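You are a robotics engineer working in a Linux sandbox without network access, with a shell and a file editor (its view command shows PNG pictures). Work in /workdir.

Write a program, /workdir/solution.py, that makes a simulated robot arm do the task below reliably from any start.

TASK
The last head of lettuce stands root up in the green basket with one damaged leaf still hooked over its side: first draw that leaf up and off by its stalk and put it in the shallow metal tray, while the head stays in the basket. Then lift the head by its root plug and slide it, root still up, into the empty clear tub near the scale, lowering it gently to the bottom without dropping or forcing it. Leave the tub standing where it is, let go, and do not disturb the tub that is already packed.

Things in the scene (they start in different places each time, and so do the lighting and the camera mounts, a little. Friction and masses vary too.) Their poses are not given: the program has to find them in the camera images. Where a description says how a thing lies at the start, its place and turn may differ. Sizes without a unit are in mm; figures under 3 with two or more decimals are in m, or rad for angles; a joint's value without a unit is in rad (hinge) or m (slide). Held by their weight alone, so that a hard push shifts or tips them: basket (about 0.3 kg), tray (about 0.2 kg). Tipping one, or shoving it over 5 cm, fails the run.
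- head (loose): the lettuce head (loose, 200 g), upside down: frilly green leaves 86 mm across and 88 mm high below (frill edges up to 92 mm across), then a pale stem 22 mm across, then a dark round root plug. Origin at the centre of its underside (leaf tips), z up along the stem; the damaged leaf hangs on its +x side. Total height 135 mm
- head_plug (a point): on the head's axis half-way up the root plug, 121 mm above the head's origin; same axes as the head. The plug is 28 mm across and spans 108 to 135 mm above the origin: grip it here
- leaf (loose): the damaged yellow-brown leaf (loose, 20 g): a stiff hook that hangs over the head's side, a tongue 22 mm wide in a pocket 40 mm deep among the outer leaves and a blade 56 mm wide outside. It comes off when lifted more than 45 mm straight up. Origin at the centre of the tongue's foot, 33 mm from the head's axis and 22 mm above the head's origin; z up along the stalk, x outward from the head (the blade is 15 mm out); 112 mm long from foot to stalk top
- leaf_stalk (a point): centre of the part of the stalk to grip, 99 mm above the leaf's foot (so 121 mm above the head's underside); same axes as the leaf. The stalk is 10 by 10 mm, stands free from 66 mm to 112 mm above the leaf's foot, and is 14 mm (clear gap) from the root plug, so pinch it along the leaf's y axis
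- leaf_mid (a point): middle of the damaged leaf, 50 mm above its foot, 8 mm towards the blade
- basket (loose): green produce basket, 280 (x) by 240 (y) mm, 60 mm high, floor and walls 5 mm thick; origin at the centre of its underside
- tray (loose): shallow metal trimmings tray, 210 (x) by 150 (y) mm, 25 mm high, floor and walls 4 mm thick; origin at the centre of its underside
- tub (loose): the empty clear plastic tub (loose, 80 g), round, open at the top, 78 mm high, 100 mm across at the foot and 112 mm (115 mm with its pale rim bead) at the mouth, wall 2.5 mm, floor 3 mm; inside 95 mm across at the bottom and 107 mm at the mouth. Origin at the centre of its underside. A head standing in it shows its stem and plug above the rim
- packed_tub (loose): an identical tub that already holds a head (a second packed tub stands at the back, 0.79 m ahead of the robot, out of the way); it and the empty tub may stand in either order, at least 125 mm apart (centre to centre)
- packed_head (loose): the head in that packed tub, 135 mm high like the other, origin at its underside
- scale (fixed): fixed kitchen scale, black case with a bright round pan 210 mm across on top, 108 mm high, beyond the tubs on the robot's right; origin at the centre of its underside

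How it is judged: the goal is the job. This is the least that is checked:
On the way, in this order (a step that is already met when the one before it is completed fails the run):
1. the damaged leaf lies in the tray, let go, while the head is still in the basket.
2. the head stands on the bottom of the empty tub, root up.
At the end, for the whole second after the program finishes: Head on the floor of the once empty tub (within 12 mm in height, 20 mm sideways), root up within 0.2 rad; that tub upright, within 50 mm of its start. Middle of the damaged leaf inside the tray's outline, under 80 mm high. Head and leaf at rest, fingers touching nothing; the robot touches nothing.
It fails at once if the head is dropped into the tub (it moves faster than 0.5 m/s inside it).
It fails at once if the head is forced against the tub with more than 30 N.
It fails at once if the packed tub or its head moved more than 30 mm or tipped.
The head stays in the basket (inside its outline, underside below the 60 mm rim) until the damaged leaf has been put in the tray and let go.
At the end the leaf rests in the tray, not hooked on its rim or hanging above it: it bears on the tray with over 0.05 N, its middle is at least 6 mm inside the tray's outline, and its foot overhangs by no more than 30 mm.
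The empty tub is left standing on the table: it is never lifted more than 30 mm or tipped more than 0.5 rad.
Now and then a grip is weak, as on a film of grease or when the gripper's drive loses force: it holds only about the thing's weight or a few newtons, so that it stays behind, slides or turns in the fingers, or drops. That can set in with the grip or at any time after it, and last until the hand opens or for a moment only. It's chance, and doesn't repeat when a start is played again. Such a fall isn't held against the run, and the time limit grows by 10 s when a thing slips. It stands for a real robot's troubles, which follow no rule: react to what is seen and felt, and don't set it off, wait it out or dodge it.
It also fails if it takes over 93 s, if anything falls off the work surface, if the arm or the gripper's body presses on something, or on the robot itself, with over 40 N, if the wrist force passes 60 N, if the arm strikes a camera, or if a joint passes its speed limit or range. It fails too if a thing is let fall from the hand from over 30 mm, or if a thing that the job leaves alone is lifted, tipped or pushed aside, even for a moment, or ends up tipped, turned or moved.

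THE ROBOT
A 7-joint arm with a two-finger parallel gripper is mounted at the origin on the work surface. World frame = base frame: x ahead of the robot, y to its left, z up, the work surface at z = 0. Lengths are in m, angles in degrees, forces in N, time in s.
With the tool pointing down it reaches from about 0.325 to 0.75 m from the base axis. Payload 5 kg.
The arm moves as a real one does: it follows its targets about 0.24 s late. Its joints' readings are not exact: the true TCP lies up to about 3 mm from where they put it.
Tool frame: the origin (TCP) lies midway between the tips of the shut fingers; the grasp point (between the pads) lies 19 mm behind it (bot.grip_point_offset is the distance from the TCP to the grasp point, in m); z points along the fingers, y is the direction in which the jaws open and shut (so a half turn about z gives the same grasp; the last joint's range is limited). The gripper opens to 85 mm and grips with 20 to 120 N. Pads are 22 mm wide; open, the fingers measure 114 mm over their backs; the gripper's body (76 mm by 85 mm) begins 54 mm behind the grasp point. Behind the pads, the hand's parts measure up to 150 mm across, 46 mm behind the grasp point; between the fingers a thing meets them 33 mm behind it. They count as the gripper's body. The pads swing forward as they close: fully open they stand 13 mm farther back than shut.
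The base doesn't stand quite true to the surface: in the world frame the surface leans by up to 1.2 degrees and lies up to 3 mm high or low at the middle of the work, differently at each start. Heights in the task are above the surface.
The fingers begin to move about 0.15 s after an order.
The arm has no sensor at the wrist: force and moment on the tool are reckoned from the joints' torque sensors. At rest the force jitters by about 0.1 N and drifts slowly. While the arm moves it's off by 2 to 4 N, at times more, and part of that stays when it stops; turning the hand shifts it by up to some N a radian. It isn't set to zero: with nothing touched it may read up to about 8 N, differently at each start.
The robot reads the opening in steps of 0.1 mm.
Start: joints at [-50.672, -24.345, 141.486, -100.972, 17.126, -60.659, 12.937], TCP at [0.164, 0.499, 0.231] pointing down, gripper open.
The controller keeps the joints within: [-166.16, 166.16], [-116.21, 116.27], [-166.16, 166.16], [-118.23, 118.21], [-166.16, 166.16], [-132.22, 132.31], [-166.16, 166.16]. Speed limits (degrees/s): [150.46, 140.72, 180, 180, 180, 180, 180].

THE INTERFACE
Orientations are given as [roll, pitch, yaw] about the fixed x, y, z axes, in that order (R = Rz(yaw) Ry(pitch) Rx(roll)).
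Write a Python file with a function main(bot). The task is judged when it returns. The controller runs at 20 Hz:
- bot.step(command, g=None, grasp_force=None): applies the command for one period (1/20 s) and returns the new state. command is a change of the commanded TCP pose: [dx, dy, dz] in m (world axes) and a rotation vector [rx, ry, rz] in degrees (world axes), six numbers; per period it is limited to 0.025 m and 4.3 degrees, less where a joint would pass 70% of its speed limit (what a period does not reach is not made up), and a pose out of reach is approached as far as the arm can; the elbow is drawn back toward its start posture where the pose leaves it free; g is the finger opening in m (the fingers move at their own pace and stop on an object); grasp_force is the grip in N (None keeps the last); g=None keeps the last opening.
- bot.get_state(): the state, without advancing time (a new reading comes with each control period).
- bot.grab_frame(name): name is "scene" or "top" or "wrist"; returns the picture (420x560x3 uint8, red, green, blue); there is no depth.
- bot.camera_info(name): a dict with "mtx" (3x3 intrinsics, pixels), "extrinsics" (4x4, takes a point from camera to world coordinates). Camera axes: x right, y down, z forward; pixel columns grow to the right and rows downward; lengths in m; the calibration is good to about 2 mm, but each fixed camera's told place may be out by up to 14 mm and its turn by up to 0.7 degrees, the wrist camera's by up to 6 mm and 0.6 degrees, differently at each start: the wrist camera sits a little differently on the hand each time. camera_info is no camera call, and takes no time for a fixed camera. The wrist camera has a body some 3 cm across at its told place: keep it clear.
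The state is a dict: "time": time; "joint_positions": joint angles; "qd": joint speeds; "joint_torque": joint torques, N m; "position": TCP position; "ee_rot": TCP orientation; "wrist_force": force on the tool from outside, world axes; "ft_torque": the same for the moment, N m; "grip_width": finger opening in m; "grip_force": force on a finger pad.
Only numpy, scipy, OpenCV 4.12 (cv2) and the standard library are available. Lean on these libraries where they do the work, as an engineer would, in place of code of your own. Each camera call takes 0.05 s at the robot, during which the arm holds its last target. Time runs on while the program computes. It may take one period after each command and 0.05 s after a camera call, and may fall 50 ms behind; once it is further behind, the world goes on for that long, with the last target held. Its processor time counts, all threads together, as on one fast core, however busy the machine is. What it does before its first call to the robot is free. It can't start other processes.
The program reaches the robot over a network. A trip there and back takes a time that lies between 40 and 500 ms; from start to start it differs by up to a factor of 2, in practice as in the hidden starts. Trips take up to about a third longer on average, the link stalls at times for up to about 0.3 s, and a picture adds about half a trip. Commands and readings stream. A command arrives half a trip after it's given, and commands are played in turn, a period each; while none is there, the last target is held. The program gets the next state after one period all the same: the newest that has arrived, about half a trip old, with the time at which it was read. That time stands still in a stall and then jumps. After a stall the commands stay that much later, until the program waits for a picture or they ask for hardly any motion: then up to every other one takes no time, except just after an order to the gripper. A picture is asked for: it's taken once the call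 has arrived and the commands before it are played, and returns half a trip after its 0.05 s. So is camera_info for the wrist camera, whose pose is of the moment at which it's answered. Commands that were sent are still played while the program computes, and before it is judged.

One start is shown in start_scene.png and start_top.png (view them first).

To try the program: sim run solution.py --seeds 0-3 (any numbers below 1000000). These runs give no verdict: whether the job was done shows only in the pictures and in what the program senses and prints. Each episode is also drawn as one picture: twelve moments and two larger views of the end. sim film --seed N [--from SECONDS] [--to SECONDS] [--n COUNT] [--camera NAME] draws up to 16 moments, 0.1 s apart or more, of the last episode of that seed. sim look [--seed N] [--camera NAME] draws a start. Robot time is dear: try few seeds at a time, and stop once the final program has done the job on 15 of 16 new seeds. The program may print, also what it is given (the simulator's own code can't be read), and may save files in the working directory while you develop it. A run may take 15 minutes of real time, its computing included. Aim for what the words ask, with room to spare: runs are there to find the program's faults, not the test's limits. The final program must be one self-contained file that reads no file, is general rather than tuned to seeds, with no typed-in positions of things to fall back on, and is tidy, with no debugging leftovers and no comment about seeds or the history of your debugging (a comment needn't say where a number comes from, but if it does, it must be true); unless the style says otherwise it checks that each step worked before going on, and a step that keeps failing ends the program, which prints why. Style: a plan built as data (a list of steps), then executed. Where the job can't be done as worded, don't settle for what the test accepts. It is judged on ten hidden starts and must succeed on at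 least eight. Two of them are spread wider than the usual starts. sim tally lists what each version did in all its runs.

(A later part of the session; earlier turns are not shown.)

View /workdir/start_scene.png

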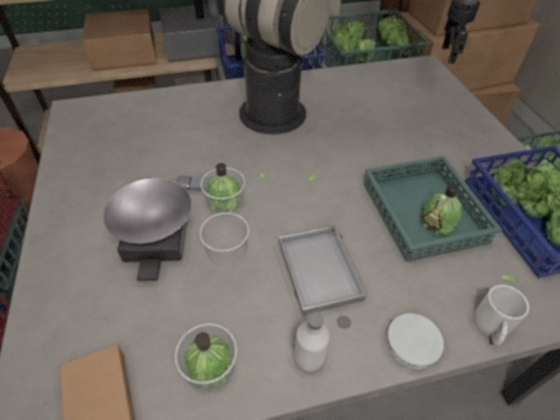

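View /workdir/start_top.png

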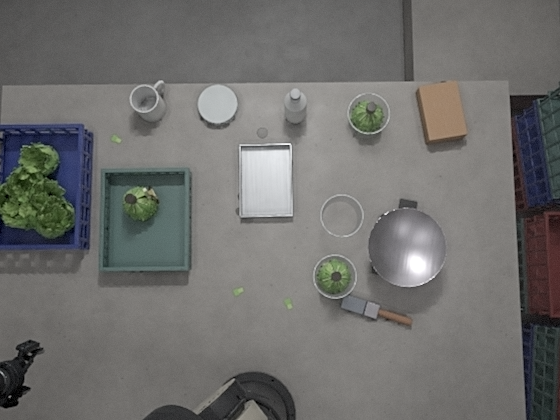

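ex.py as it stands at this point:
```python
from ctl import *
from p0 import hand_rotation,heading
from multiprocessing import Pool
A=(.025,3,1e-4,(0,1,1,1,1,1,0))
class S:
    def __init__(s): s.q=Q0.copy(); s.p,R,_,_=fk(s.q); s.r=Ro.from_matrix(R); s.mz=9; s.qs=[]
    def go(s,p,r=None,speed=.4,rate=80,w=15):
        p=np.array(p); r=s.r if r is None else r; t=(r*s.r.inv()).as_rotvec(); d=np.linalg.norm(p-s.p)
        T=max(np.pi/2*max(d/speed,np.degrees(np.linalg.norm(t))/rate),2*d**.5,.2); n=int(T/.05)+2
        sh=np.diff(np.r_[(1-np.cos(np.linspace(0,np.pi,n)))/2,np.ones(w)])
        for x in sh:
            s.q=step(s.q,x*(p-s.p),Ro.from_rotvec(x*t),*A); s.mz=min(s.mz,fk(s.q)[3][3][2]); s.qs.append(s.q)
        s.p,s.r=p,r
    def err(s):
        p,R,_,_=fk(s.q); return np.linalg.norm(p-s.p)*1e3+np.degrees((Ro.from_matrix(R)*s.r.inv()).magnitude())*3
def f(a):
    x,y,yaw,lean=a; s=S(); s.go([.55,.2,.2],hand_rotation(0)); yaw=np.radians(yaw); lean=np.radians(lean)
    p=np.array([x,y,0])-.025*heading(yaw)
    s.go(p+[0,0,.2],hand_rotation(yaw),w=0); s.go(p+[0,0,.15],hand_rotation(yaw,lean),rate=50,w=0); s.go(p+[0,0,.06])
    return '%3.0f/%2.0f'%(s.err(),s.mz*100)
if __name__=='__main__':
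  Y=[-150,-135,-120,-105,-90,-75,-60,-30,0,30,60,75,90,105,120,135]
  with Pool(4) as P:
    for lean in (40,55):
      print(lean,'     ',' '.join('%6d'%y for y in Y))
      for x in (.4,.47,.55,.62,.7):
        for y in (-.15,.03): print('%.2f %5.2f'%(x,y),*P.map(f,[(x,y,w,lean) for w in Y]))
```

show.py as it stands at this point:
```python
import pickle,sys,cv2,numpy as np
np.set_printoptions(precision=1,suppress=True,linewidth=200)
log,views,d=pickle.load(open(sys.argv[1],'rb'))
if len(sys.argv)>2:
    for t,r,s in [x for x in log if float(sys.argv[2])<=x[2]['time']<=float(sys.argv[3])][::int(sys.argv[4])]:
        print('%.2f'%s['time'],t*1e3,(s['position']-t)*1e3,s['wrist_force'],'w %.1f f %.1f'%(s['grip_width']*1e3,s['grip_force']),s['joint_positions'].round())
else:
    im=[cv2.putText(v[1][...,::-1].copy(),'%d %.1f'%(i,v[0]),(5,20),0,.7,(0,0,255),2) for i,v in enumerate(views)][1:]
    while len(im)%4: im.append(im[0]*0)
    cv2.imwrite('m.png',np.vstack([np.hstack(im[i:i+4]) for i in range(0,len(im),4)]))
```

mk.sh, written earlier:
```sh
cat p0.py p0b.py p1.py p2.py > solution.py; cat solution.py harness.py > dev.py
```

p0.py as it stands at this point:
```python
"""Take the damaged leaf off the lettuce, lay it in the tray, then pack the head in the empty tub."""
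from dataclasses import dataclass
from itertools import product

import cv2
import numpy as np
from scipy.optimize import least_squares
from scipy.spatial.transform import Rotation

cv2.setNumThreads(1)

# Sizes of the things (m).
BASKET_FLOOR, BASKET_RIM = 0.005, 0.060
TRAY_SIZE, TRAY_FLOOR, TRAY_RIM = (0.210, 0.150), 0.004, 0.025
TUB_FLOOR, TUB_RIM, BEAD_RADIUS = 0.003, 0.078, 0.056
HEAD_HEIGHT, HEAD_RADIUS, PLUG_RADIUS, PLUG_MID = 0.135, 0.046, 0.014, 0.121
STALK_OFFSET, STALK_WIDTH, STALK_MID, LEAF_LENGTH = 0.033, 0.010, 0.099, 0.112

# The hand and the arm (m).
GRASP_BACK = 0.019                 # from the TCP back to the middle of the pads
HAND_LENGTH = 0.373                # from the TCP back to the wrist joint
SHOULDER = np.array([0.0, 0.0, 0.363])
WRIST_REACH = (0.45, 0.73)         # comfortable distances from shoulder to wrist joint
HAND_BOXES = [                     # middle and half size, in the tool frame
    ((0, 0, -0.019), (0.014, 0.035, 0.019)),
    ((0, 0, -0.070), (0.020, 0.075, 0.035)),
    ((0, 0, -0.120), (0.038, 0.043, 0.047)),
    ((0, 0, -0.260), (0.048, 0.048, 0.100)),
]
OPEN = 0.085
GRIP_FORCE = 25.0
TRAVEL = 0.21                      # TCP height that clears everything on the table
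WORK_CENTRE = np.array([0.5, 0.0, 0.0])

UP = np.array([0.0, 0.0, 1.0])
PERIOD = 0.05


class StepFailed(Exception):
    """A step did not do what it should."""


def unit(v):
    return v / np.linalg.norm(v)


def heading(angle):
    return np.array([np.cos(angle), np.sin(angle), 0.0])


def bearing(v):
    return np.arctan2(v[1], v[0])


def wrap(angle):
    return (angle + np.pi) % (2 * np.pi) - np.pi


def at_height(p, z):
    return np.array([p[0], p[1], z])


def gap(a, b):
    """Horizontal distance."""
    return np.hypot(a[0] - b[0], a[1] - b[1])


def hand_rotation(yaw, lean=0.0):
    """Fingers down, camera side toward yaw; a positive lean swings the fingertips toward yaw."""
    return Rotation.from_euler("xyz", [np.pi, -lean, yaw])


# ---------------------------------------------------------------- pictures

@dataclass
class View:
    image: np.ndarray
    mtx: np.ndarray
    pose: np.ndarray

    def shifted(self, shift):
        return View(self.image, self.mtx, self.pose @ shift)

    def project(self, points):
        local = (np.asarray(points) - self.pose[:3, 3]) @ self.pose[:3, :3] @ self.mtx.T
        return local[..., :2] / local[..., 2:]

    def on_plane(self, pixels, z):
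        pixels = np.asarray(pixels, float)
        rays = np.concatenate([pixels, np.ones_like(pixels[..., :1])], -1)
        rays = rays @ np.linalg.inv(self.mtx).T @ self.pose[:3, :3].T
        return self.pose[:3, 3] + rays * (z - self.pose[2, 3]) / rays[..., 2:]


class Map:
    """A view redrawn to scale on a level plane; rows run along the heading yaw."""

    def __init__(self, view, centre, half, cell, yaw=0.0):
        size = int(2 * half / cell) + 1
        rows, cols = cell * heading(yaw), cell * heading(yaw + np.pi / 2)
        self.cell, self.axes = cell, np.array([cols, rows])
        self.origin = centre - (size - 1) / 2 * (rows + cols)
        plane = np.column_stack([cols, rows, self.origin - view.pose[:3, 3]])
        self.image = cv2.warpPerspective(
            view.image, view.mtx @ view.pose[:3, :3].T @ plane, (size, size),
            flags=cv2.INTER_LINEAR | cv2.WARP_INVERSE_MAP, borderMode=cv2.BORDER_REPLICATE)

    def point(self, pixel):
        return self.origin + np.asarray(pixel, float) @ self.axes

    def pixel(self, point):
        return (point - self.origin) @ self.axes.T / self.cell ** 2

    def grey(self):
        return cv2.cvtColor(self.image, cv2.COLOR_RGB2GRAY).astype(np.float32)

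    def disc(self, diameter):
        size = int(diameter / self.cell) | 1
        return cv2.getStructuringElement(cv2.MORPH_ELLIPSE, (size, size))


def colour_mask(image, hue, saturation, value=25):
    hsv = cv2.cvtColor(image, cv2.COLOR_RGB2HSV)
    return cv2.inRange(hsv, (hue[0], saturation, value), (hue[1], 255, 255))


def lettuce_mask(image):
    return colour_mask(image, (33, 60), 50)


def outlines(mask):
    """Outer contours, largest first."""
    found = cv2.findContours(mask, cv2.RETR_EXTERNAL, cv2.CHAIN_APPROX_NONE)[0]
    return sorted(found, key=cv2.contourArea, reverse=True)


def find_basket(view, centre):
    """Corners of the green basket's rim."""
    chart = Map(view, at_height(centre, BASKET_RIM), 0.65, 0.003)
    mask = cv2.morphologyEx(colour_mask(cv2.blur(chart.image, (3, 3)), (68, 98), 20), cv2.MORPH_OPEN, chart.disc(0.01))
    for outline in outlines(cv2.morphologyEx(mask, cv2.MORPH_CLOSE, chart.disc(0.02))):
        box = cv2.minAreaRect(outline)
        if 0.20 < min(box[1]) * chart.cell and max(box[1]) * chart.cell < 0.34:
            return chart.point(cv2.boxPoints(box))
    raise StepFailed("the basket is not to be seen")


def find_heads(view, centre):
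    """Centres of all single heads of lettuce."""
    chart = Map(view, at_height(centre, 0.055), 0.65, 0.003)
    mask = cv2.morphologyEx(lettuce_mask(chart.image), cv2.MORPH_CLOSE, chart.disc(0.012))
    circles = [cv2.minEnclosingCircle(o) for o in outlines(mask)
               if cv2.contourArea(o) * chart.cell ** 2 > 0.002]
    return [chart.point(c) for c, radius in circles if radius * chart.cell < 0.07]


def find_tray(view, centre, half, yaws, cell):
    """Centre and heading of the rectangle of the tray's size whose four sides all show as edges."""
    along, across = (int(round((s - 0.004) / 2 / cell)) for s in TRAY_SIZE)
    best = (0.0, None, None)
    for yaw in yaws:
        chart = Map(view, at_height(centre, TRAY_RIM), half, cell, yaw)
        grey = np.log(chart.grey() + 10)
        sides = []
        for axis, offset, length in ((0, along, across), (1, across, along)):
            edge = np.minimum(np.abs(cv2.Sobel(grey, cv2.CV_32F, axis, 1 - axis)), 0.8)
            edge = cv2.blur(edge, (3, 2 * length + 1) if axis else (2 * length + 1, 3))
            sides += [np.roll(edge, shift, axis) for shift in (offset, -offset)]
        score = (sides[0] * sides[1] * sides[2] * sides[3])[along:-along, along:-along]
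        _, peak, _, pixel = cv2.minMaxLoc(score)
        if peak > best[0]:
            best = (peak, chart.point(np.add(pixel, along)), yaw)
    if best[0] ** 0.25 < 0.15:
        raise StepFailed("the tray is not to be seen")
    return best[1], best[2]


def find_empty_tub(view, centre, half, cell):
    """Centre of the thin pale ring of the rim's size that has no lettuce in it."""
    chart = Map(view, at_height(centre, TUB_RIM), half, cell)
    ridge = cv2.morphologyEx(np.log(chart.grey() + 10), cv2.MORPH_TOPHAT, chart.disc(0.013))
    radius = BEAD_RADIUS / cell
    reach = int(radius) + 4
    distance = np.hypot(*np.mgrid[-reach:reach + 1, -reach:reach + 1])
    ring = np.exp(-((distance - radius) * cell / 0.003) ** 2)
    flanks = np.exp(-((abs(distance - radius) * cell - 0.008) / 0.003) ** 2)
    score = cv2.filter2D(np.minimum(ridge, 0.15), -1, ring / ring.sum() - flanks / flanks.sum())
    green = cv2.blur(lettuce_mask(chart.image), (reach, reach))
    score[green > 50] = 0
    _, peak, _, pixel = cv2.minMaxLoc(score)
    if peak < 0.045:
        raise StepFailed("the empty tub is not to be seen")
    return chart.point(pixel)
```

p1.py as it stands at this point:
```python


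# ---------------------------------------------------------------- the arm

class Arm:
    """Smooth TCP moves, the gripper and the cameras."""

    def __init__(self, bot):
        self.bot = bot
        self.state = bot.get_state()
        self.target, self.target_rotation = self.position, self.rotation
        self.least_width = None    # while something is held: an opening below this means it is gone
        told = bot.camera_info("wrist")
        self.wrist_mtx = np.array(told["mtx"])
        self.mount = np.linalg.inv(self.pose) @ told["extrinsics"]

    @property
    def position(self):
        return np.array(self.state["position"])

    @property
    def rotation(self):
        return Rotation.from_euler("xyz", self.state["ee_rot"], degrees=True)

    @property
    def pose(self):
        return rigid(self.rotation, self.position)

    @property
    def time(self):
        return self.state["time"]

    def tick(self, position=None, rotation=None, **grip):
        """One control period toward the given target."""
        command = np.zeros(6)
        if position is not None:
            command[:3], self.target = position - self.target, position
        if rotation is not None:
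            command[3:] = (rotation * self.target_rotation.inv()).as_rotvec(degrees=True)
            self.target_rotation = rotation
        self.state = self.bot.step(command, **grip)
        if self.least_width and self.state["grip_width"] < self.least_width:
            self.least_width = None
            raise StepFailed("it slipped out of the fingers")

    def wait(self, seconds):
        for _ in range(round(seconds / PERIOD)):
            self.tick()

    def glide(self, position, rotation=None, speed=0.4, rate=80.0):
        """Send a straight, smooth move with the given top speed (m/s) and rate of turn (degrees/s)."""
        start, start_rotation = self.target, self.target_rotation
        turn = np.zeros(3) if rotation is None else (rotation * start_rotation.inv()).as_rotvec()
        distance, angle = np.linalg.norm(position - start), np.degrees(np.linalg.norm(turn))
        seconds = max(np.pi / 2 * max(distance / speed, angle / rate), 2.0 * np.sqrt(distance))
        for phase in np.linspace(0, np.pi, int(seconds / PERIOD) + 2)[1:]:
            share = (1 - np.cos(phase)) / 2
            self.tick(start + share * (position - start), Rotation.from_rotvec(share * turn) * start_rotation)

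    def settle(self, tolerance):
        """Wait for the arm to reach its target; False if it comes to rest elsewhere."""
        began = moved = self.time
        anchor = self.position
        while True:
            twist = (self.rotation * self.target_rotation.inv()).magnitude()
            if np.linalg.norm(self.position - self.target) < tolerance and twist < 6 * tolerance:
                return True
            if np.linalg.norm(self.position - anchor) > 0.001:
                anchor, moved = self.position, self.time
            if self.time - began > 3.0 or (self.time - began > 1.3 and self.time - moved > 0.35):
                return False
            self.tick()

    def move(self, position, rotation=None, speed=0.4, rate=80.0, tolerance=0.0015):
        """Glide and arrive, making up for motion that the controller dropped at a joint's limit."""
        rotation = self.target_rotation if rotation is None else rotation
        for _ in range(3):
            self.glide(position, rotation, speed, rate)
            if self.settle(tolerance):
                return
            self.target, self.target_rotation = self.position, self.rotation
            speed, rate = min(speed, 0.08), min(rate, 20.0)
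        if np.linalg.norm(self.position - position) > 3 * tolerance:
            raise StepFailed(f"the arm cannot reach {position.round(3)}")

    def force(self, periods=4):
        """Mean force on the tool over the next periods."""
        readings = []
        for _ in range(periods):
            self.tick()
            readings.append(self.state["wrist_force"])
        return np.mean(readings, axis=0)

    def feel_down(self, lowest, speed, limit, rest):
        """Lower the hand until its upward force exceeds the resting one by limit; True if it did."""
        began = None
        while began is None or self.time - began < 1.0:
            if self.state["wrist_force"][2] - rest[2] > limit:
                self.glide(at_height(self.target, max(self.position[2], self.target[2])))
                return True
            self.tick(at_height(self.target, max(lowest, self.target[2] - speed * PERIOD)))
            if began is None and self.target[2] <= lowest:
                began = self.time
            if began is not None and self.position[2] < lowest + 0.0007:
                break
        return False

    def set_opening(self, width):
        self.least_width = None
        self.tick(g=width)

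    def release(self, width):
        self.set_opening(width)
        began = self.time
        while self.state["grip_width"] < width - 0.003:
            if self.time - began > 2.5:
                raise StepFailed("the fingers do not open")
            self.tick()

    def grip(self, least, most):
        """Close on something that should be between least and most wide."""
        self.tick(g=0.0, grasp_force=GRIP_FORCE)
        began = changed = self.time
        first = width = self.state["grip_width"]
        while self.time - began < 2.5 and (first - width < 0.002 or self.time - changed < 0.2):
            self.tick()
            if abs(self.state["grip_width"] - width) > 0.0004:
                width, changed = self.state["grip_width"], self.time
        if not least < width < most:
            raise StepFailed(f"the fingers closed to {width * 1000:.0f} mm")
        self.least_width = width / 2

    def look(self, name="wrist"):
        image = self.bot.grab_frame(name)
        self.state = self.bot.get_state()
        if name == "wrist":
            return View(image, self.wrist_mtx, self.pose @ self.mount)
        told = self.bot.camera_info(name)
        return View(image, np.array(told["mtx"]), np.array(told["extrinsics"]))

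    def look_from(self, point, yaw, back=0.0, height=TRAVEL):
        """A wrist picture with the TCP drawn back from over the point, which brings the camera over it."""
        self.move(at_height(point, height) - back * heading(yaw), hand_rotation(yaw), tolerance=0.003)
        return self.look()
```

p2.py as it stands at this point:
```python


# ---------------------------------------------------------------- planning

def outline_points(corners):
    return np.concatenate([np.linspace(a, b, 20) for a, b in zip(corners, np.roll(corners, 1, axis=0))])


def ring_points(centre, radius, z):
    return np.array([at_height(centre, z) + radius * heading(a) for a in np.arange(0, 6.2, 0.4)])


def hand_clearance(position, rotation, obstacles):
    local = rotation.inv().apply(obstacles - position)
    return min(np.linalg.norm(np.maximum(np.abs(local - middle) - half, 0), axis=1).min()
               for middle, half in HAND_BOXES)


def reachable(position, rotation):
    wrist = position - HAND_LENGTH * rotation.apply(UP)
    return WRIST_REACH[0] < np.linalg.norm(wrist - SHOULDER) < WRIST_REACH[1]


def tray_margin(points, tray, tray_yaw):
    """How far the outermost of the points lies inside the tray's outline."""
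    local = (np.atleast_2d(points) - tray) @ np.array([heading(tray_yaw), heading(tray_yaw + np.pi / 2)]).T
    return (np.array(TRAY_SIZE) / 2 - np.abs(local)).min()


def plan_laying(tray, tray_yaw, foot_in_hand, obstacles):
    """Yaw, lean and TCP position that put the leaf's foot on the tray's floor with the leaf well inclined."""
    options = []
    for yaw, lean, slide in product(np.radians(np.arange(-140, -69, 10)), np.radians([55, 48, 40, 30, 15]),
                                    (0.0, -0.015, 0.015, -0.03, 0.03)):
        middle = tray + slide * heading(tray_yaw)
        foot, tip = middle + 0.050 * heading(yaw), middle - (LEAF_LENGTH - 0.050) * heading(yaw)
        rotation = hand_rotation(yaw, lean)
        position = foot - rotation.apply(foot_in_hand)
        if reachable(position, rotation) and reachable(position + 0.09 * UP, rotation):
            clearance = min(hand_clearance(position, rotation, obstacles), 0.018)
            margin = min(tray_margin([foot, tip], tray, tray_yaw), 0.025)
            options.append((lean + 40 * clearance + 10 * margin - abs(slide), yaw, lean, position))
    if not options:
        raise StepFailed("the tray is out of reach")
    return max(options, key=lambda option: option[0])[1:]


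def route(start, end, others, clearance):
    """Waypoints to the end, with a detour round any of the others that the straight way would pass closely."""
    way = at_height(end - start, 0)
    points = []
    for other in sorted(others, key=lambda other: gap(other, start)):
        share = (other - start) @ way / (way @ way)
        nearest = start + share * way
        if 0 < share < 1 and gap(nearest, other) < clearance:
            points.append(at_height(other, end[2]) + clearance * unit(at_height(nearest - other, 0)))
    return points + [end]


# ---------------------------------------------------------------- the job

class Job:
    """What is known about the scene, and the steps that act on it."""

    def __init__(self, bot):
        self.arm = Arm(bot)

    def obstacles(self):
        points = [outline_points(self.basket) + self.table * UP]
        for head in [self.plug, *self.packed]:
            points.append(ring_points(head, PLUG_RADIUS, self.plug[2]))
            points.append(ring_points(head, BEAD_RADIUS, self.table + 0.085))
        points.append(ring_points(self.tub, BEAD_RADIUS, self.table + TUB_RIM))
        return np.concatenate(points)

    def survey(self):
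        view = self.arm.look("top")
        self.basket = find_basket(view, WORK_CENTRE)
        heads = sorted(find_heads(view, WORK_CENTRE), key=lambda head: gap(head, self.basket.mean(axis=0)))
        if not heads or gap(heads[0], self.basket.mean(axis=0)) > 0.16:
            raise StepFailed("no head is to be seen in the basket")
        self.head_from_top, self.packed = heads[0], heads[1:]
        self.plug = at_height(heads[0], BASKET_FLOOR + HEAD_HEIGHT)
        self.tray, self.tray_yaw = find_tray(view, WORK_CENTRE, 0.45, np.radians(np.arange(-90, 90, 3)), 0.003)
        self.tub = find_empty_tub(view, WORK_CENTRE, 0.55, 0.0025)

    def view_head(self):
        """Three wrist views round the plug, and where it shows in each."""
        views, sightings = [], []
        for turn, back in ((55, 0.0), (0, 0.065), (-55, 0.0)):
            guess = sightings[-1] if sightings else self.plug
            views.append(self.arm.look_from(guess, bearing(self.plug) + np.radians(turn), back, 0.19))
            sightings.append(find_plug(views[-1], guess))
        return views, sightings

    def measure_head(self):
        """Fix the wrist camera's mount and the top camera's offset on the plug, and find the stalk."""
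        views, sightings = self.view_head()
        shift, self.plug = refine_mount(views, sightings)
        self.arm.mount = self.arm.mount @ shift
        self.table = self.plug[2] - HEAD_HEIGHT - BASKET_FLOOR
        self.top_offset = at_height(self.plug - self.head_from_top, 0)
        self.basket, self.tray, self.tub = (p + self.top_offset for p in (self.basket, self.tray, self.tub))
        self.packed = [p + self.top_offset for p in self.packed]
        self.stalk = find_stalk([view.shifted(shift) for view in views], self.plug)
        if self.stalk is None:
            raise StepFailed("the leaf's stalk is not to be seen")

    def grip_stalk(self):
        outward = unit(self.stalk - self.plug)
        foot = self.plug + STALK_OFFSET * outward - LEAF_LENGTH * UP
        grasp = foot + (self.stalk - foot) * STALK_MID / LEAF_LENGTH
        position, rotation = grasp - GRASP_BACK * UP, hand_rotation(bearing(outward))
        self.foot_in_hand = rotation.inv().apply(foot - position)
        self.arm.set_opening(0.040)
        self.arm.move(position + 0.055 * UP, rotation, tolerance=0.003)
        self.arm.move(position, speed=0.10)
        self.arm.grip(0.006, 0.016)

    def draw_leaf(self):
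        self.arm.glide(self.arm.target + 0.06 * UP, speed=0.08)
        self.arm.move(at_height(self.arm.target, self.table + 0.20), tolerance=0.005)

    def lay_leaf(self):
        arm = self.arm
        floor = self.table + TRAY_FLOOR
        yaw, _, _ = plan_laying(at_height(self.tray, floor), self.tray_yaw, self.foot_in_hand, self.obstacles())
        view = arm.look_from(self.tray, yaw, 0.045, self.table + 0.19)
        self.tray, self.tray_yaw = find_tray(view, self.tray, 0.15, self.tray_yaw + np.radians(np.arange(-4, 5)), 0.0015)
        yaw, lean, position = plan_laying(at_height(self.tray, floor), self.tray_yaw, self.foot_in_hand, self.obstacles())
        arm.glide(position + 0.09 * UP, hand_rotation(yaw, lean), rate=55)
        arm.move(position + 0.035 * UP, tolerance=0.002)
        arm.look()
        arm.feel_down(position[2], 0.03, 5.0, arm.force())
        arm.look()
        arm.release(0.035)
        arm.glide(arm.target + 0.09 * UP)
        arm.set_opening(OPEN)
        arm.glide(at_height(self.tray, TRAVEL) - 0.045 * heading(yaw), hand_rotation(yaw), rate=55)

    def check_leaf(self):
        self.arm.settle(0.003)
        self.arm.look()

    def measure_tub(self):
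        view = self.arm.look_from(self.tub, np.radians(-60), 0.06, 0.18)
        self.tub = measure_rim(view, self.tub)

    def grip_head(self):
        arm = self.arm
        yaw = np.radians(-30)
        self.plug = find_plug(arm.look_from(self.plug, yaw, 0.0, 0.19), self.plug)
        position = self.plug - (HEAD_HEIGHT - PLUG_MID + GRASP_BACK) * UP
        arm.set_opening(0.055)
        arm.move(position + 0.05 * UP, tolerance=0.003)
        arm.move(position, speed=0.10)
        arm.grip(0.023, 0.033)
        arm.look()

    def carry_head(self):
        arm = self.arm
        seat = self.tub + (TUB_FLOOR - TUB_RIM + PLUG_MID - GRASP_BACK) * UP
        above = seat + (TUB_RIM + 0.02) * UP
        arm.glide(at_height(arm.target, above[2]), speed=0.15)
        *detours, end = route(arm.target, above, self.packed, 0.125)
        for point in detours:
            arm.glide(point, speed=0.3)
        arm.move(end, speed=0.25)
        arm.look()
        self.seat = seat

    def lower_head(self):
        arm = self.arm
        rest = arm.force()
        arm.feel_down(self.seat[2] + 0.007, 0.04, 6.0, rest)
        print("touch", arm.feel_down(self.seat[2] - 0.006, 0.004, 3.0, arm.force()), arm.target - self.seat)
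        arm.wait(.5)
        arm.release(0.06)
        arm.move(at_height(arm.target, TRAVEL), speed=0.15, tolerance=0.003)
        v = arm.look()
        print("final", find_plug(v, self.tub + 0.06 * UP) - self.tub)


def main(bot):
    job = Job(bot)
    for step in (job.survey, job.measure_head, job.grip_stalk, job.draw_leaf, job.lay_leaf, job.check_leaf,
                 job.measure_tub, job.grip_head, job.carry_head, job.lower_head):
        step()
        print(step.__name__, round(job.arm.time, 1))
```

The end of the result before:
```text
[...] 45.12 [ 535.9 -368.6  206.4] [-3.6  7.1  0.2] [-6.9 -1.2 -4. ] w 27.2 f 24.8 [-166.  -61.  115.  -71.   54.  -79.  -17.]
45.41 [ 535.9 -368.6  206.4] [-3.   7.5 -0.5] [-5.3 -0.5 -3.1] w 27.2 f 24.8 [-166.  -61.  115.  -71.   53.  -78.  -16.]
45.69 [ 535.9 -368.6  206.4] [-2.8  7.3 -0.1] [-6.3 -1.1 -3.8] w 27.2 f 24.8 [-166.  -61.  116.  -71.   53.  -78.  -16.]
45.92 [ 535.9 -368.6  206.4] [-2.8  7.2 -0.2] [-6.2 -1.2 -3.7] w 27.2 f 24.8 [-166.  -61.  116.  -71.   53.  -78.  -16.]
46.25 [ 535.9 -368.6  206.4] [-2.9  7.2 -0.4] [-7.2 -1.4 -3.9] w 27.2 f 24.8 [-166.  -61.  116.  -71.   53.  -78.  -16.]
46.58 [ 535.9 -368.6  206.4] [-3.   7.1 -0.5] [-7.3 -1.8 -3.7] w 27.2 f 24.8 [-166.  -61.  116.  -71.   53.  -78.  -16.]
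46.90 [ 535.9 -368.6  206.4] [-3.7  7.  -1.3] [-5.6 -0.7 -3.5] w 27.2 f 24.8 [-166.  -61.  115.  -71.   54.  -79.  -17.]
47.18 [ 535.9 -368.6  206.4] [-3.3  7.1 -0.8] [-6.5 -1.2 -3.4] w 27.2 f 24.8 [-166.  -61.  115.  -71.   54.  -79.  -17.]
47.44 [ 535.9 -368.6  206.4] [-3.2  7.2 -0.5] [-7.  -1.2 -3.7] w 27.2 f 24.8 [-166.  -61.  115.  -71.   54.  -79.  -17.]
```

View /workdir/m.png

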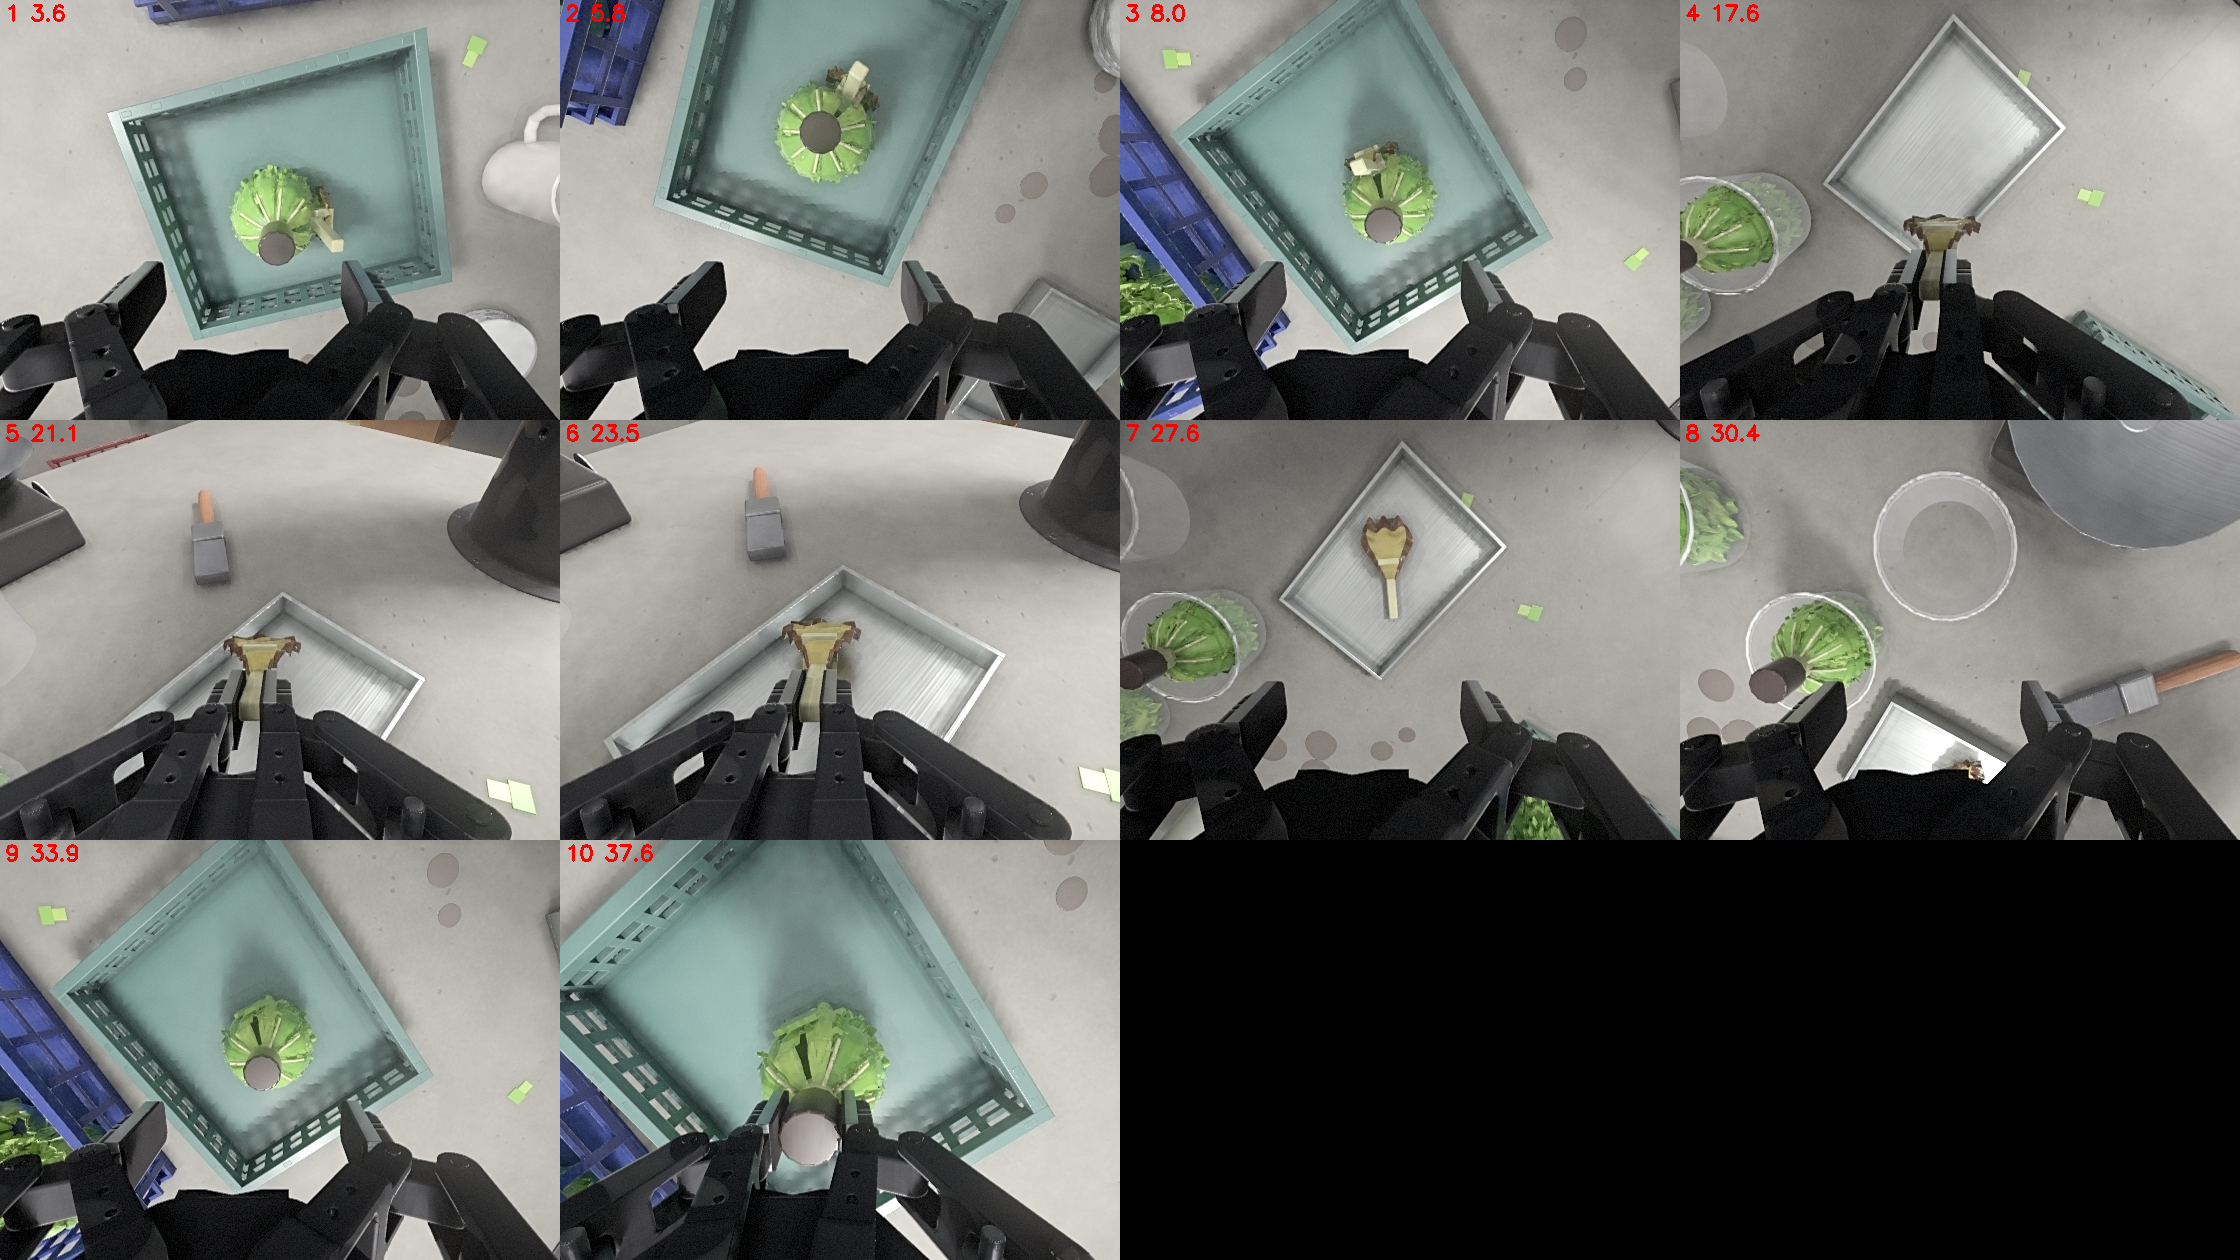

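```bash
cd /workdir; cat p0.py p0b.py p1.py > probe.py; cat >> probe.py <<'E'
import pickle
np.set_printoptions(precision=1,suppress=True,linewidth=200)
def main(bot):
    a=Arm(bot); log=[]
    t0=a.tick
    def tick(*x,**k):
        t0(*x,**k); log.append((a.target,a.target_rotation.as_rotvec(),a.state))
    a.tick=tick
    def rep(n,w=1.2):
        a.wait(w); print(n,round(a.time,1),a.position*1e3,(a.position-a.target)*1e3,np.degrees((a.rotation*a.target_rotation.inv()).magnitude()).round(2),a.state['joint_positions'])
        a.target,a.target_rotation=a.position,a.rotation
    def tang(): return heading(bearing(a.target)-np.pi/2)
    R=hand_rotation(-.5)
    a.glide(np.array([.55,.1,.3]),R); rep('a')
    a.glide(np.array([.53,-.33,.3]),R,speed=.25); rep('b')
    for d,n in ((.0005,10),(.001,8),(.0015,6),(.002,5),(.003,4),(.005,2),(.01,1)):
        for i in range(n): a.tick(a.target+d*tang())
        rep('t%g x%d'%(d,n),1.0)
    a.glide(a.target-.02*tang()); rep('back20'); rep('w',2)
    a.glide(a.target-.02*tang()); rep('back20'); rep('w',2)
    a.glide(a.target-.1*UP,speed=.05); rep('down')
    a.glide(a.target+.1*UP); rep('up')
    a.glide(a.target-.04*tang()); rep('back40'); rep('w',2)
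    a.glide(a.target,hand_rotation(-2.0)); rep('yaw-'); rep('w',2)
    a.glide(a.target,hand_rotation(0.7)); rep('yaw+'); rep('w',2)
    a.glide(np.array([.34,-.33,.3]),R,speed=.25); rep('c')
    a.glide(a.target-.03*tang()); rep('back30'); rep('w',2)
    a.glide(a.target-.1*UP,speed=.05); rep('down')
    pickle.dump(log,open('d/lim.pkl','wb'))
E
sim run probe.py --seeds 2
```

```text
seed 2: ran (56.37 s)
  peaks (forces smoothed over 0.04 s; joint_speed as a share of its limit): {'wrist_N': 0.92, 'joint_speed': 0.49}
  printed:
    a 3.6 [550.  100.5 300.4] [-0.   0.5  0.4] 0.04 [-112.5  -28.9  133.   -86.1   21.6  -74.3   46.8]
    b 7.5 [ 530.1 -330.1  300. ] [ 0.1 -0.1  0. ] 0.03 [-165.4  -40.7  135.2  -68.6   27.8  -81.1    1.7]
    t0.0005 x10 9.0 [ 527.4 -334.4  299.8] [-0.1 -0.1 -0.2] 0.04 [-165.5  -41.4  133.8  -68.5   28.9  -81.3    0.4]
    t0.001 x8 10.4 [ 523.1 -341.1  299.7] [ 0.   0.  -0.1] 0.01 [-165.6  -42.7  131.2  -68.3   31.   -81.8   -1.9]
    t0.0015 x6 11.7 [ 518.2 -348.6  300.3] [0.1 0.  0.6] 0.08 [-165.8  -44.5  127.5  -67.9   34.1  -82.7   -4.9]
    t0.002 x5 12.9 [ 512.7 -356.8  301.3] [0.2 0.1 1. ] 0.15 [-166.   -48.   120.9  -67.1   40.   -84.6   -9.8]
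    t0.003 x4 14.2 [ 504.5 -363.6  299.8] [-1.3  3.  -1.6] 0.21 [-166.1  -50.1  116.7  -67.6   43.4  -85.5  -13.3]
    t0.005 x2 15.3 [ 497.1 -368.7  299.3] [-1.5  3.  -0.5] 0.23 [-166.1  -49.7  116.6  -68.8   43.   -84.8  -14.2]
    t0.01 x1 16.3 [ 489.8 -373.5  298.8] [-1.4  3.3 -0.4] 0.2 [-166.1  -49.1  116.5  -70.1   42.6  -84.1  -15.1]
    back20 17.8 [ 501.6 -357.8  298.7] [-0.3 -0.2 -0.2] 0.04 [-164.3  -49.4  116.1  -69.9   43.   -84.3  -13.5]
    w 19.8 [ 501.6 -357.8  298.7] [0. 0. 0.] 0.0 [-164.3  -49.4  116.1  -69.9   43.   -84.3  -13.5]
    back20 21.3 [ 513.3 -341.5  298.7] [ 0. -0. -0.] 0.0 [-162.5  -49.3  116.3  -69.8   42.8  -84.2  -11.4]
    w 23.3 [ 513.3 -341.5  298.7] [ 0. -0.  0.] 0.01 [-162.5  -49.3  116.3  -69.8   42.8  -84.2  -11.4]
    down 27.7 [ 513.3 -341.5  198.7] [-0.   0.1 -0.1] 0.01 [-162.   -54.7  120.4  -79.5   47.3  -72.   -16.1]
    up 29.5 [ 513.3 -341.4  298.6] [ 0.1  0.1 -0.1] 0.01 [-162.5  -49.3  116.3  -69.8   42.8  -84.3  -11.5]
    back40 31.2 [ 535.2 -308.5  298.7] [-0.3 -0.5  0.1] 0.04 [-159.   -49.6  116.3  -69.4   42.9  -84.5   -7.7]
    w 33.2 [ 535.5 -308.1  298.6] [ 0.2  0.4 -0.1] 0.04 [-159.   -49.6  116.3  -69.4   43.   -84.5   -7.7]
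    yaw- 36.1 [ 535.4 -308.2  298.5] [-0.  -0.  -0.1] 0.04 [-159.7  -49.9  116.6  -68.5   43.3  -85.3   78.2]
    w 38.1 [ 535.4 -308.2  298.7] [ 0.  -0.   0.2] 0.03 [-159.7  -49.8  116.6  -68.5   43.3  -85.3   78.3]
    yaw+ 42.3 [ 535.4 -308.2  298.7] [-0.  0. -0.] 0.0 [-165.4  -36.1  144.2  -71.    20.6  -79.1  -59.8]
    w 44.3 [ 535.3 -308.3  298.6] [-0.1 -0.1 -0. ] 0.01 [-165.4  -36.1  144.2  -71.    20.6  -79.1  -59.8]
    c 46.8 [ 340.1 -330.   300.1] [ 0.1 -0.   0.1] 0.02 [-142.5  -21.2  108.7 -104.    21.4  -70.2  -11.5]
    back30 48.4 [ 360.9 -308.4  300.1] [-0.   0.1 -0. ] 0.03 [-138.7  -19.9  109.8 -104.2   19.9  -70.    -6.2]
    w 50.4 [ 361.  -308.4  300. ] [ 0.1  0.  -0. ] 0.02 [-138.   -17.5  111.1 -104.8   17.4  -69.7   -3.6]
    down 54.8 [ 361.  -308.4  200. ] [ 0. -0.  0.] 0.0 [-150.9  -24.5  128.6 -113.4   23.9  -53.2   -5.9]
seed 2 drawn, picture: /workdir/pics/film_7_2.png
1 run
```

```bash
cd /workdir; cat > ex2.py <<'E'
from ex import *
def f(a):
    x,y,lean,dy=a; s=S(); lean=np.radians(lean); s.go([.55,.2,.2],hand_rotation(.35+np.radians(dy),lean)); yaw=np.arctan2(y,x)+np.radians(dy)
    s.go([x,y,.21],hand_rotation(yaw,lean),speed=.2); e=s.err(); s.go([x,y,.105],speed=.05)
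    q=np.degrees(s.qs); return '%2.0f/%4.0f/%3.0f/%4.0f/%3.0f'%(s.err(),q[:,0].min(),q[-1,2],q[:,3].min(),q[:,6].max())
if __name__=='__main__':
  Y=[-.15,-.25,-.32,-.38,-.44]
  with Pool(4) as P:
    for lean,dy in ((0,-90),(15,-90),(22,-90),(22,-80)):
      print(lean,dy,Y)
      for x in (.3,.4,.5,.6,.7): print(x,*P.map(f,[(x,y,lean,dy) for y in Y]),sep='   ')
E
OMP_NUM_THREADS=1 python3 ex2.py
```

```text
0 -90 [-0.15, -0.25, -0.32, -0.38, -0.44]
0.3   52/-163/ 53/-118/101   15/-166/ 68/-118/101    0/-159/112/-118/101   12/-166/116/-118/101   65/-166/117/-118/100
0.4    0/-135/ 96/-118/ 99    0/-155/148/-118/100    0/-166/149/-113/ 99    2/-166/114/-112/ 97   58/-166/114/-110/ 96
0.5    0/-146/150/-108/ 98    0/-160/152/-108/ 97    0/-166/145/-108/ 97   11/-166/113/-108/ 94   71/-166/113/-108/ 94
0.6    0/-153/154/-108/ 97    0/-165/155/-108/ 98    0/-166/132/-108/ 96   48/-166/127/-108/ 94   114/-166/127/-108/ 93
0.7    0/-160/156/-108/101   10/-166/145/-108/ 99   57/-166/139/-108/ 97   107/-166/137/-108/ 95   170/-166/136/-108/ 94
15 -90 [-0.15, -0.25, -0.32, -0.38, -0.44]
0.3   54/-158/ 40/-118/111    1/-159/ 61/-118/112    0/-148/112/-118/112    0/-162/142/-118/112    6/-166/116/-118/111
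0.4    0/-123/101/-118/109    0/-139/136/-118/113    0/-154/145/-114/113    0/-164/146/-112/112    0/-166/121/-111/108
0.5    0/-133/145/-111/112    0/-148/147/-111/112    0/-158/148/-111/111    0/-166/148/-111/110   16/-166/124/-111/105
0.6    0/-142/149/-111/111    0/-154/150/-111/110    0/-163/150/-111/110    5/-166/136/-111/106   57/-166/134/-111/104
0.7    0/-151/151/-111/110    0/-163/152/-111/110   24/-166/150/-111/110   64/-166/144/-111/107   112/-166/142/-111/105
22 -90 [-0.15, -0.25, -0.32, -0.38, -0.44]
0.3   45/-150/ 58/-118/116    0/-149/ 68/-118/117    0/-144/117/-118/117    0/-158/142/-118/118    0/-166/135/-118/116
0.4    0/-117/108/-118/114    0/-136/139/-118/120    0/-150/144/-114/120    0/-160/145/-112/118    0/-166/138/-112/113
0.5    0/-129/144/-112/119    0/-144/145/-112/118    0/-154/146/-112/117    0/-163/147/-112/116    0/-166/130/-112/110
0.6    0/-138/147/-112/116    0/-150/148/-112/115    0/-159/149/-112/115    0/-166/146/-112/112   40/-166/136/-112/108
0.7    0/-148/149/-112/114    0/-160/150/-112/114   15/-166/149/-112/114   53/-166/148/-112/114   97/-166/144/-112/111
22 -80 [-0.15, -0.25, -0.32, -0.38, -0.44]
0.3   79/-156/ 32/-118/105   18/-156/ 63/-118/106    0/-146/ 95/-118/106    0/-152/130/-118/106    0/-165/141/-118/107
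0.4    0/-124/ 82/-118/104    0/-130/122/-118/105    0/-146/142/-118/111    0/-156/143/-117/110    0/-166/145/-116/109
0.5    0/-125/142/-114/110    0/-140/143/-114/109    0/-151/145/-114/108    0/-160/146/-114/108    0/-166/142/-114/102
0.6    0/-135/145/-114/108    0/-147/147/-114/107    0/-156/147/-114/106    0/-164/148/-114/106   19/-166/135/-114/100
0.7    0/-145/148/-114/105    0/-156/149/-114/105    0/-165/149/-114/105   31/-166/147/-114/104   75/-166/143/-114/102
```

```bash
cd /workdir; python3 show.py d/r_546_283.pkl 36 37.7 1 | cut -c1-100; python3 - <<'E'
import re
s=open('p0.py').read()
s=s.replace('''

# ---------------------------------------------------------------- pictures''','''

def tilt_to(axis):
    """The least rotation that takes the vertical to the axis."""
    return Rotation.align_vectors([axis], [UP])[0]


def tilt_and_yaw(rotation, position):
    """A hand rotation as a yaw (within half a turn of the arm's bearing) followed by a tilt."""
    tilt = tilt_to(-rotation.apply(UP))
    yaw = bearing((tilt.inv() * rotation).apply([1, 0, 0]))
    return np.append(tilt.as_rotvec(), bearing(position) + wrap(yaw - bearing(position)))


# ---------------------------------------------------------------- pictures''')
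s=s.replace("WRIST_REACH = (0.45, 0.73) ","WRIST_REACH = (0.43, 0.745)").replace("GRIP_FORCE = 25.0","GRIP_FORCE = 20.0")
s=s.replace('''0.100)),
''','''0.100)),
    ((0.068, 0.011, -0.142), (0.020, 0.020, 0.020)),
''')
open('p0.py','w').write(s)
s=open('p1.py').read()
a=s.index("        start, start_rotation = self"); b=s.index("    def settle")
s=s[:a]+'''        start = self.target
        angles = tilt_and_yaw(self.target_rotation, start)
        turn = np.zeros(4) if rotation is None else tilt_and_yaw(rotation, position) - angles
        distance, angle = np.linalg.norm(position - start), np.degrees(np.linalg.norm(turn))
        seconds = max(np.pi / 2 * max(distance / speed, angle / rate), 2.0 * np.sqrt(distance))
        for phase in np.linspace(0, np.pi, int(seconds / PERIOD) + 2)[1:]:
            share = (1 - np.cos(phase)) / 2
            *tilt, yaw = angles + share * turn
            self.tick(start + share * (position - start), Rotation.from_rotvec(tilt) * hand_rotation(yaw))

'''+s[b:]
s=s.replace("rate=80.0","rate=78.0")
a=s.index("    def look_from")
s=s[:a]+'''    def look_from(self, position, rotation):
        """A wrist picture from that pose, or from as near to it as the arm reaches."""
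        wrist = wrist_position(position, rotation) - SHOULDER
        nearest, farthest = np.sqrt(np.maximum(np.square(WRIST_REACH) - wrist[2] ** 2, 0))
        radius = np.hypot(*wrist[:2])
        shift = (np.clip(radius, nearest, farthest) - radius) * heading(bearing(wrist))
        self.move(position + shift, rotation, tolerance=0.003)
        return self.look()


def wrist_position(position, rotation):
    return position - HAND_LENGTH * rotation.apply(UP)


def reachable(position, rotation):
    """Whether the pose keeps the elbow, the first joint and the last joint clear of their limits."""
    wrist = wrist_position(position, rotation) - SHOULDER
    twist = np.degrees(bearing(wrist) - tilt_and_yaw(rotation, position)[3])
    least_bearing = np.interp(np.hypot(*wrist[:2]), [0.45, 0.75], [-42, -19])
    return (WRIST_REACH[0] < np.linalg.norm(wrist) < WRIST_REACH[1]
            and np.degrees(bearing(wrist)) > least_bearing and -150 < twist < 138)
'''
open('p1.py','w').write(s)
s=open('p2.py').read()
a=s.index("def reachable"); b=s.index("def tray_margin"); s=s[:a]+s[b:]
s=s.replace("views.append(self.arm.look_from(guess, bearing(self.plug) + np.radians(turn), back, 0.19))","yaw = bearing(self.plug) + np.radians(turn)\n            views.append(self.arm.look_from(at_height(guess, 0.19) - back * heading(yaw), hand_rotation(yaw)))")
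s=s.replace("arm.look_from(self.tray, yaw, 0.045, self.table + 0.19)","arm.look_from(at_height(self.tray, self.table + 0.19) - 0.045 * heading(yaw), hand_rotation(yaw))")
s=s.replace("np.arange(-140, -69, 10)","np.arange(-130, -69, 10)")
a=s.index("    def measure_tub"); b=s.index("def main")
s=s[:a]+'''    def rot(self, p):
        return hand_rotation(bearing(p) - np.radians(np.interp(np.hypot(*p[:2]), [0.42, 0.72], [100, 75])), np.radians(22))

    def measure_tub(self):
        view = self.arm.look_from(at_height(self.tub, 0.18), self.rot(self.tub))
        self.tub = measure_rim(view, self.tub)

    def grip_head(self):
        arm = self.arm
        r = self.rot(self.plug)
        self.plug = find_plug(arm.look_from(at_height(self.plug, 0.18), r), self.plug)
        self.off = GRASP_BACK * r.apply(UP)
        position = self.plug - 0.012 * UP + self.off
        arm.set_opening(0.055)
        arm.move(position + 0.05 * UP, tolerance=0.003)
        arm.move(position, speed=0.10)
        arm.grip(0.023, 0.033)
        arm.look()

    def carry_head(self):
        arm = self.arm
        r = self.rot(self.tub)
        seat = self.tub + (TUB_FLOOR - TUB_RIM + HEAD_HEIGHT - 0.012) * UP + GRASP_BACK * r.apply(UP)
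        above = seat + (TUB_RIM + 0.025) * UP
        arm.glide(at_height(arm.target, above[2]), speed=0.15)
        *detours, end = route(arm.target, above, self.packed, 0.125)
        for point in detours:
            arm.glide(point, self.rot(point), speed=0.3)
        arm.move(end, r, speed=0.3)
        arm.look()
        self.seat = seat

    def lower_head(self):
        arm = self.arm
        rest = arm.force()
        arm.feel_down(self.seat[2] + 0.007, 0.04, 6.0, rest)
        print("touch", arm.feel_down(self.seat[2] - 0.008, 0.002, 3.0, arm.force()), arm.target - self.seat)
        arm.wait(.5)
        arm.look()
        arm.release(0.06)
        arm.move(at_height(arm.target, 0.18), speed=0.15, tolerance=0.003)
        v = arm.look()
        print("final", find_plug(v, self.tub + 0.06 * UP) - self.tub)


'''+s[b:]
open('p2.py','w').write(s)
E
sh mk.sh; sim run dev.py --seeds 0-2
```

```text
36.02 [553.2 271.3 104.8] [-0.3 -0.5  3.9] [-6.4 -1.   0.2] w 55.0 f 0.0 [-113.  -46.  154.  -86.   
36.16 [553.2 271.3 104.8] [-0.1 -0.2  1.2] [-6.9 -0.9 -1. ] w 55.0 f 0.0 [-113.  -46.  154.  -86.   
36.20 [553.2 271.3 104.8] [-0.   0.   1.1] [-7.3 -0.7 -0.7] w 55.0 f 0.0 [-113.  -46.  154.  -86.   
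36.25 [553.2 271.3 104.8] [0.1 0.2 1. ] [-7.4 -0.7 -0.7] w 55.0 f 0.0 [-113.  -46.  154.  -86.   23.
36.29 [553.2 271.3 104.8] [0.1 0.4 1. ] [-7.4 -0.3 -0. ] w 55.0 f 0.0 [-113.  -46.  154.  -86.   23.
36.34 [553.2 271.3 104.8] [0.1 0.5 0.9] [-7.2 -0.8 -0.4] w 55.0 f 0.0 [-113.  -46.  154.  -86.   23.
36.39 [553.2 271.3 104.8] [0.1 0.6 0.9] [-7.  -1.  -0.4] w 55.0 f 0.0 [-113.  -46.  154.  -86.   23.
36.44 [553.2 271.3 104.8] [0.1 0.6 0.8] [-7.3 -1.1 -0.4] w 55.0 f 0.0 [-113.  -46.  154.  -86.   23.
36.49 [553.2 271.3 104.8] [0.1 0.6 0.8] [-7.1 -1.  -0.6] w 55.0 f 0.0 [-113.  -46.  154.  -86.   23.
36.56 [553.2 271.3 104.8] [0.1 0.6 0.8] [-7.1 -0.8 -0.8] w 55.0 f 0.0 [-113.  -46.  154.  -86.   23.
36.61 [553.2 271.3 104.8] [0.1 0.5 0.8] [-7.2 -1.1 -0.5] w 55.0 f 0.0 [-113.  -46.  154.  -86.   23.
36.65 [553.2 271.3 104.8] [0.1 0.5 0.8] [-6.8 -1.  -0.9] w 52.6 f 0.0 [-113.  -46.  154.  -86.   23.
36.70 [553.2 271.3 104.8] [0.1 0.5 0.7] [-7.  -1.  -0.5] w 45.4 f 0.0 [-113.  -46.  154.  -86.   23.
36.75 [553.2 271.3 104.8] [0.1 0.5 0.7] [-6.8 -1.2 -0.6] w 38.1 f 0.0 [-113.  -46.  154.  -86.   23.
36.79 [553.2 271.3 104.8] [0.1 0.4 0.6] [-6.8 -1.4 -1. ] w 31.8 f 0.0 [-113.  -46.  154.  -86.   23.
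36.84 [553.2 271.3 104.8] [0.1 0.4 0.6] [-9.2 -2.9 16.5] w 27.3 f 23.8 [-113.  -46.  154.  -86.   23
36.91 [553.2 271.3 104.8] [0.1 0.4 0.6] [-9.2 -2.7 18.1] w 27.3 f 24.0 [-113.  -46.  154.  -86.   23
36.96 [553.2 271.3 104.8] [0.1 0.4 0.6] [-9.  -2.4 18.1] w 27.3 f 24.0 [-113.  -46.  154.  -86.   23
36.98 [553.2 271.3 104.8] [0.1 0.4 0.6] [-9.1 -2.6 17.9] w 27.3 f 24.0 [-113.  -46.  154.  -86.   23
37.02 [553.2 271.3 104.8] [0.1 0.4 0.6] [-9.  -2.6 17.8] w 27.3 f 24.0 [-113.  -46.  154.  -86.   23
37.07 [553.2 271.3 104.8] [0.1 0.4 0.6] [-9.  -2.3 18. ] w 27.3 f 24.0 [-113.  -46.  154.  -86.   23
37.67 [553.2 271.3 105.3] [0.1 0.4 0. ] [-9.1 -2.  17.8] w 27.3 f 24.0 [-113.  -46.  154.  -86.   23
seed 0: ran (56.48 s, 0.14 s of it while the program computed)
  peaks (forces smoothed over 0.04 s; joint_speed as a share of its limit): {'wrist_N': 12.2, 'joint_speed': 0.43}
  printed:
    survey 0.4
    measure_head 7.9
    grip_stalk 12.4
    draw_leaf 14.4
    lay_leaf 26.7
    check_leaf 27.8
    measure_tub 30.1
    grip_head 36.6
    carry_head 41.3
    touch True [ 0.      0.     -0.0065]
    final [ 0.0001 -0.001   0.06  ]
    lower_head 55.1
    d/r_649_98.pkl {'plug': array([0.6354, 0.0961, 0.143 ]), 'table': np.float64(0.0030091658255083685), 'top_offset': array([-0.0127, -0.0022,  0.    ]), 'tub': array([ 0.5944, -0.3542,  0.0828]), 'foot_in_hand': array([-0.0097,  0.    ,  0.08  ])}
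seed 1: ran (41.12 s, 0.08 s of it while the program computed)
  peaks (forces smoothed over 0.04 s; joint_speed as a share of its limit): {'wrist_N': 14.54, 'joint_speed': 0.39}
  printed:
    survey 0.6
    measure_head 8.2
    grip_stalk 12.0
    draw_leaf 14.2
    lay_leaf 26.4
    check_leaf 27.6
    measure_tub 30.1
    grip_head 37.5
    Traceback (most recent call last):
      File "/workdir/dev.py", line 657, in main
        try: _main(bot)
             ~~~~~^^^^^
      File "/workdir/dev.py", line 639, in main
        step()
        ~~~~^^
      File "/workdir/dev.py", line 617, in carry_head
        arm.glide(point, self.rot(point), speed=0.3)
        ~~~~~~~~~^^^^^^^^^^^^^^^^^^^^^^^^^^^^^^^^^^^
      File "/workdir/dev.py", line 346, in glide
        self.tick(start + share * (position - start), Rotation.from_rotvec(tilt) * hand_rotation(yaw))
        ~~~~~~~~~^^^^^^^^^^^^^^^^^^^^^^^^^^^^^^^^^^^^^^^^^^^^^^^^^^^^^^^^^^^^^^^^^^^^^^^^^^^^^^^^^^^^^
      File "/workdir/dev.py", line 649, in tick
        try: t0(self,*a,**k)
             ~~^^^^^^^^^^^^^
      File "/workdir/dev.py", line 330, in tick
        raise StepFailed("it slipped out of the fingers")
    program.StepFailed: it slipped out of the fingers
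    
    d/r_546_283.pkl {'plug': array([0.5529, 0.2717, 0.138 ]), 'table': np.float64(-0.0020133521380624143), 'top_offset': array([ 0.0082, -0.0128,  0.    ]), 'tub': array([ 0.5357, -0.3693,  0.0809]), 'foot_in_hand': array([-0.0091,  0.    ,  0.08  ])}
seed 2: ran (59.14 s, 0.14 s of it while the program computed)
  peaks (forces smoothed over 0.04 s; joint_speed as a share of its limit): {'wrist_N': 16.91, 'joint_speed': 0.71}
  printed:
    survey 0.7
    measure_head 7.6
    grip_stalk 11.6
    draw_leaf 13.7
    lay_leaf 25.9
    check_leaf 27.1
    measure_tub 29.9
    grip_head 37.9
    carry_head 44.3
    touch True [ 0.      0.     -0.0045]
    final [ 0.0006 -0.0012  0.06  ]
    lower_head 57.7
    d/r_420_307.pkl {'plug': array([0.4058, 0.3041, 0.1417]), 'table': np.float64(0.0016723546362476848), 'top_offset': array([-0.0136, -0.0039,  0.    ]), 'tub': array([ 0.5853, -0.3565,  0.0753]), 'foot_in_hand': array([-0.008, -0.   ,  0.08 ])}
seed 0 drawn, picture: /workdir/pics/film_10_0.png
seed 1 drawn, picture: /workdir/pics/film_10_1.png
seed 2 drawn, picture: /workdir/pics/film_10_2.png
3 run
```

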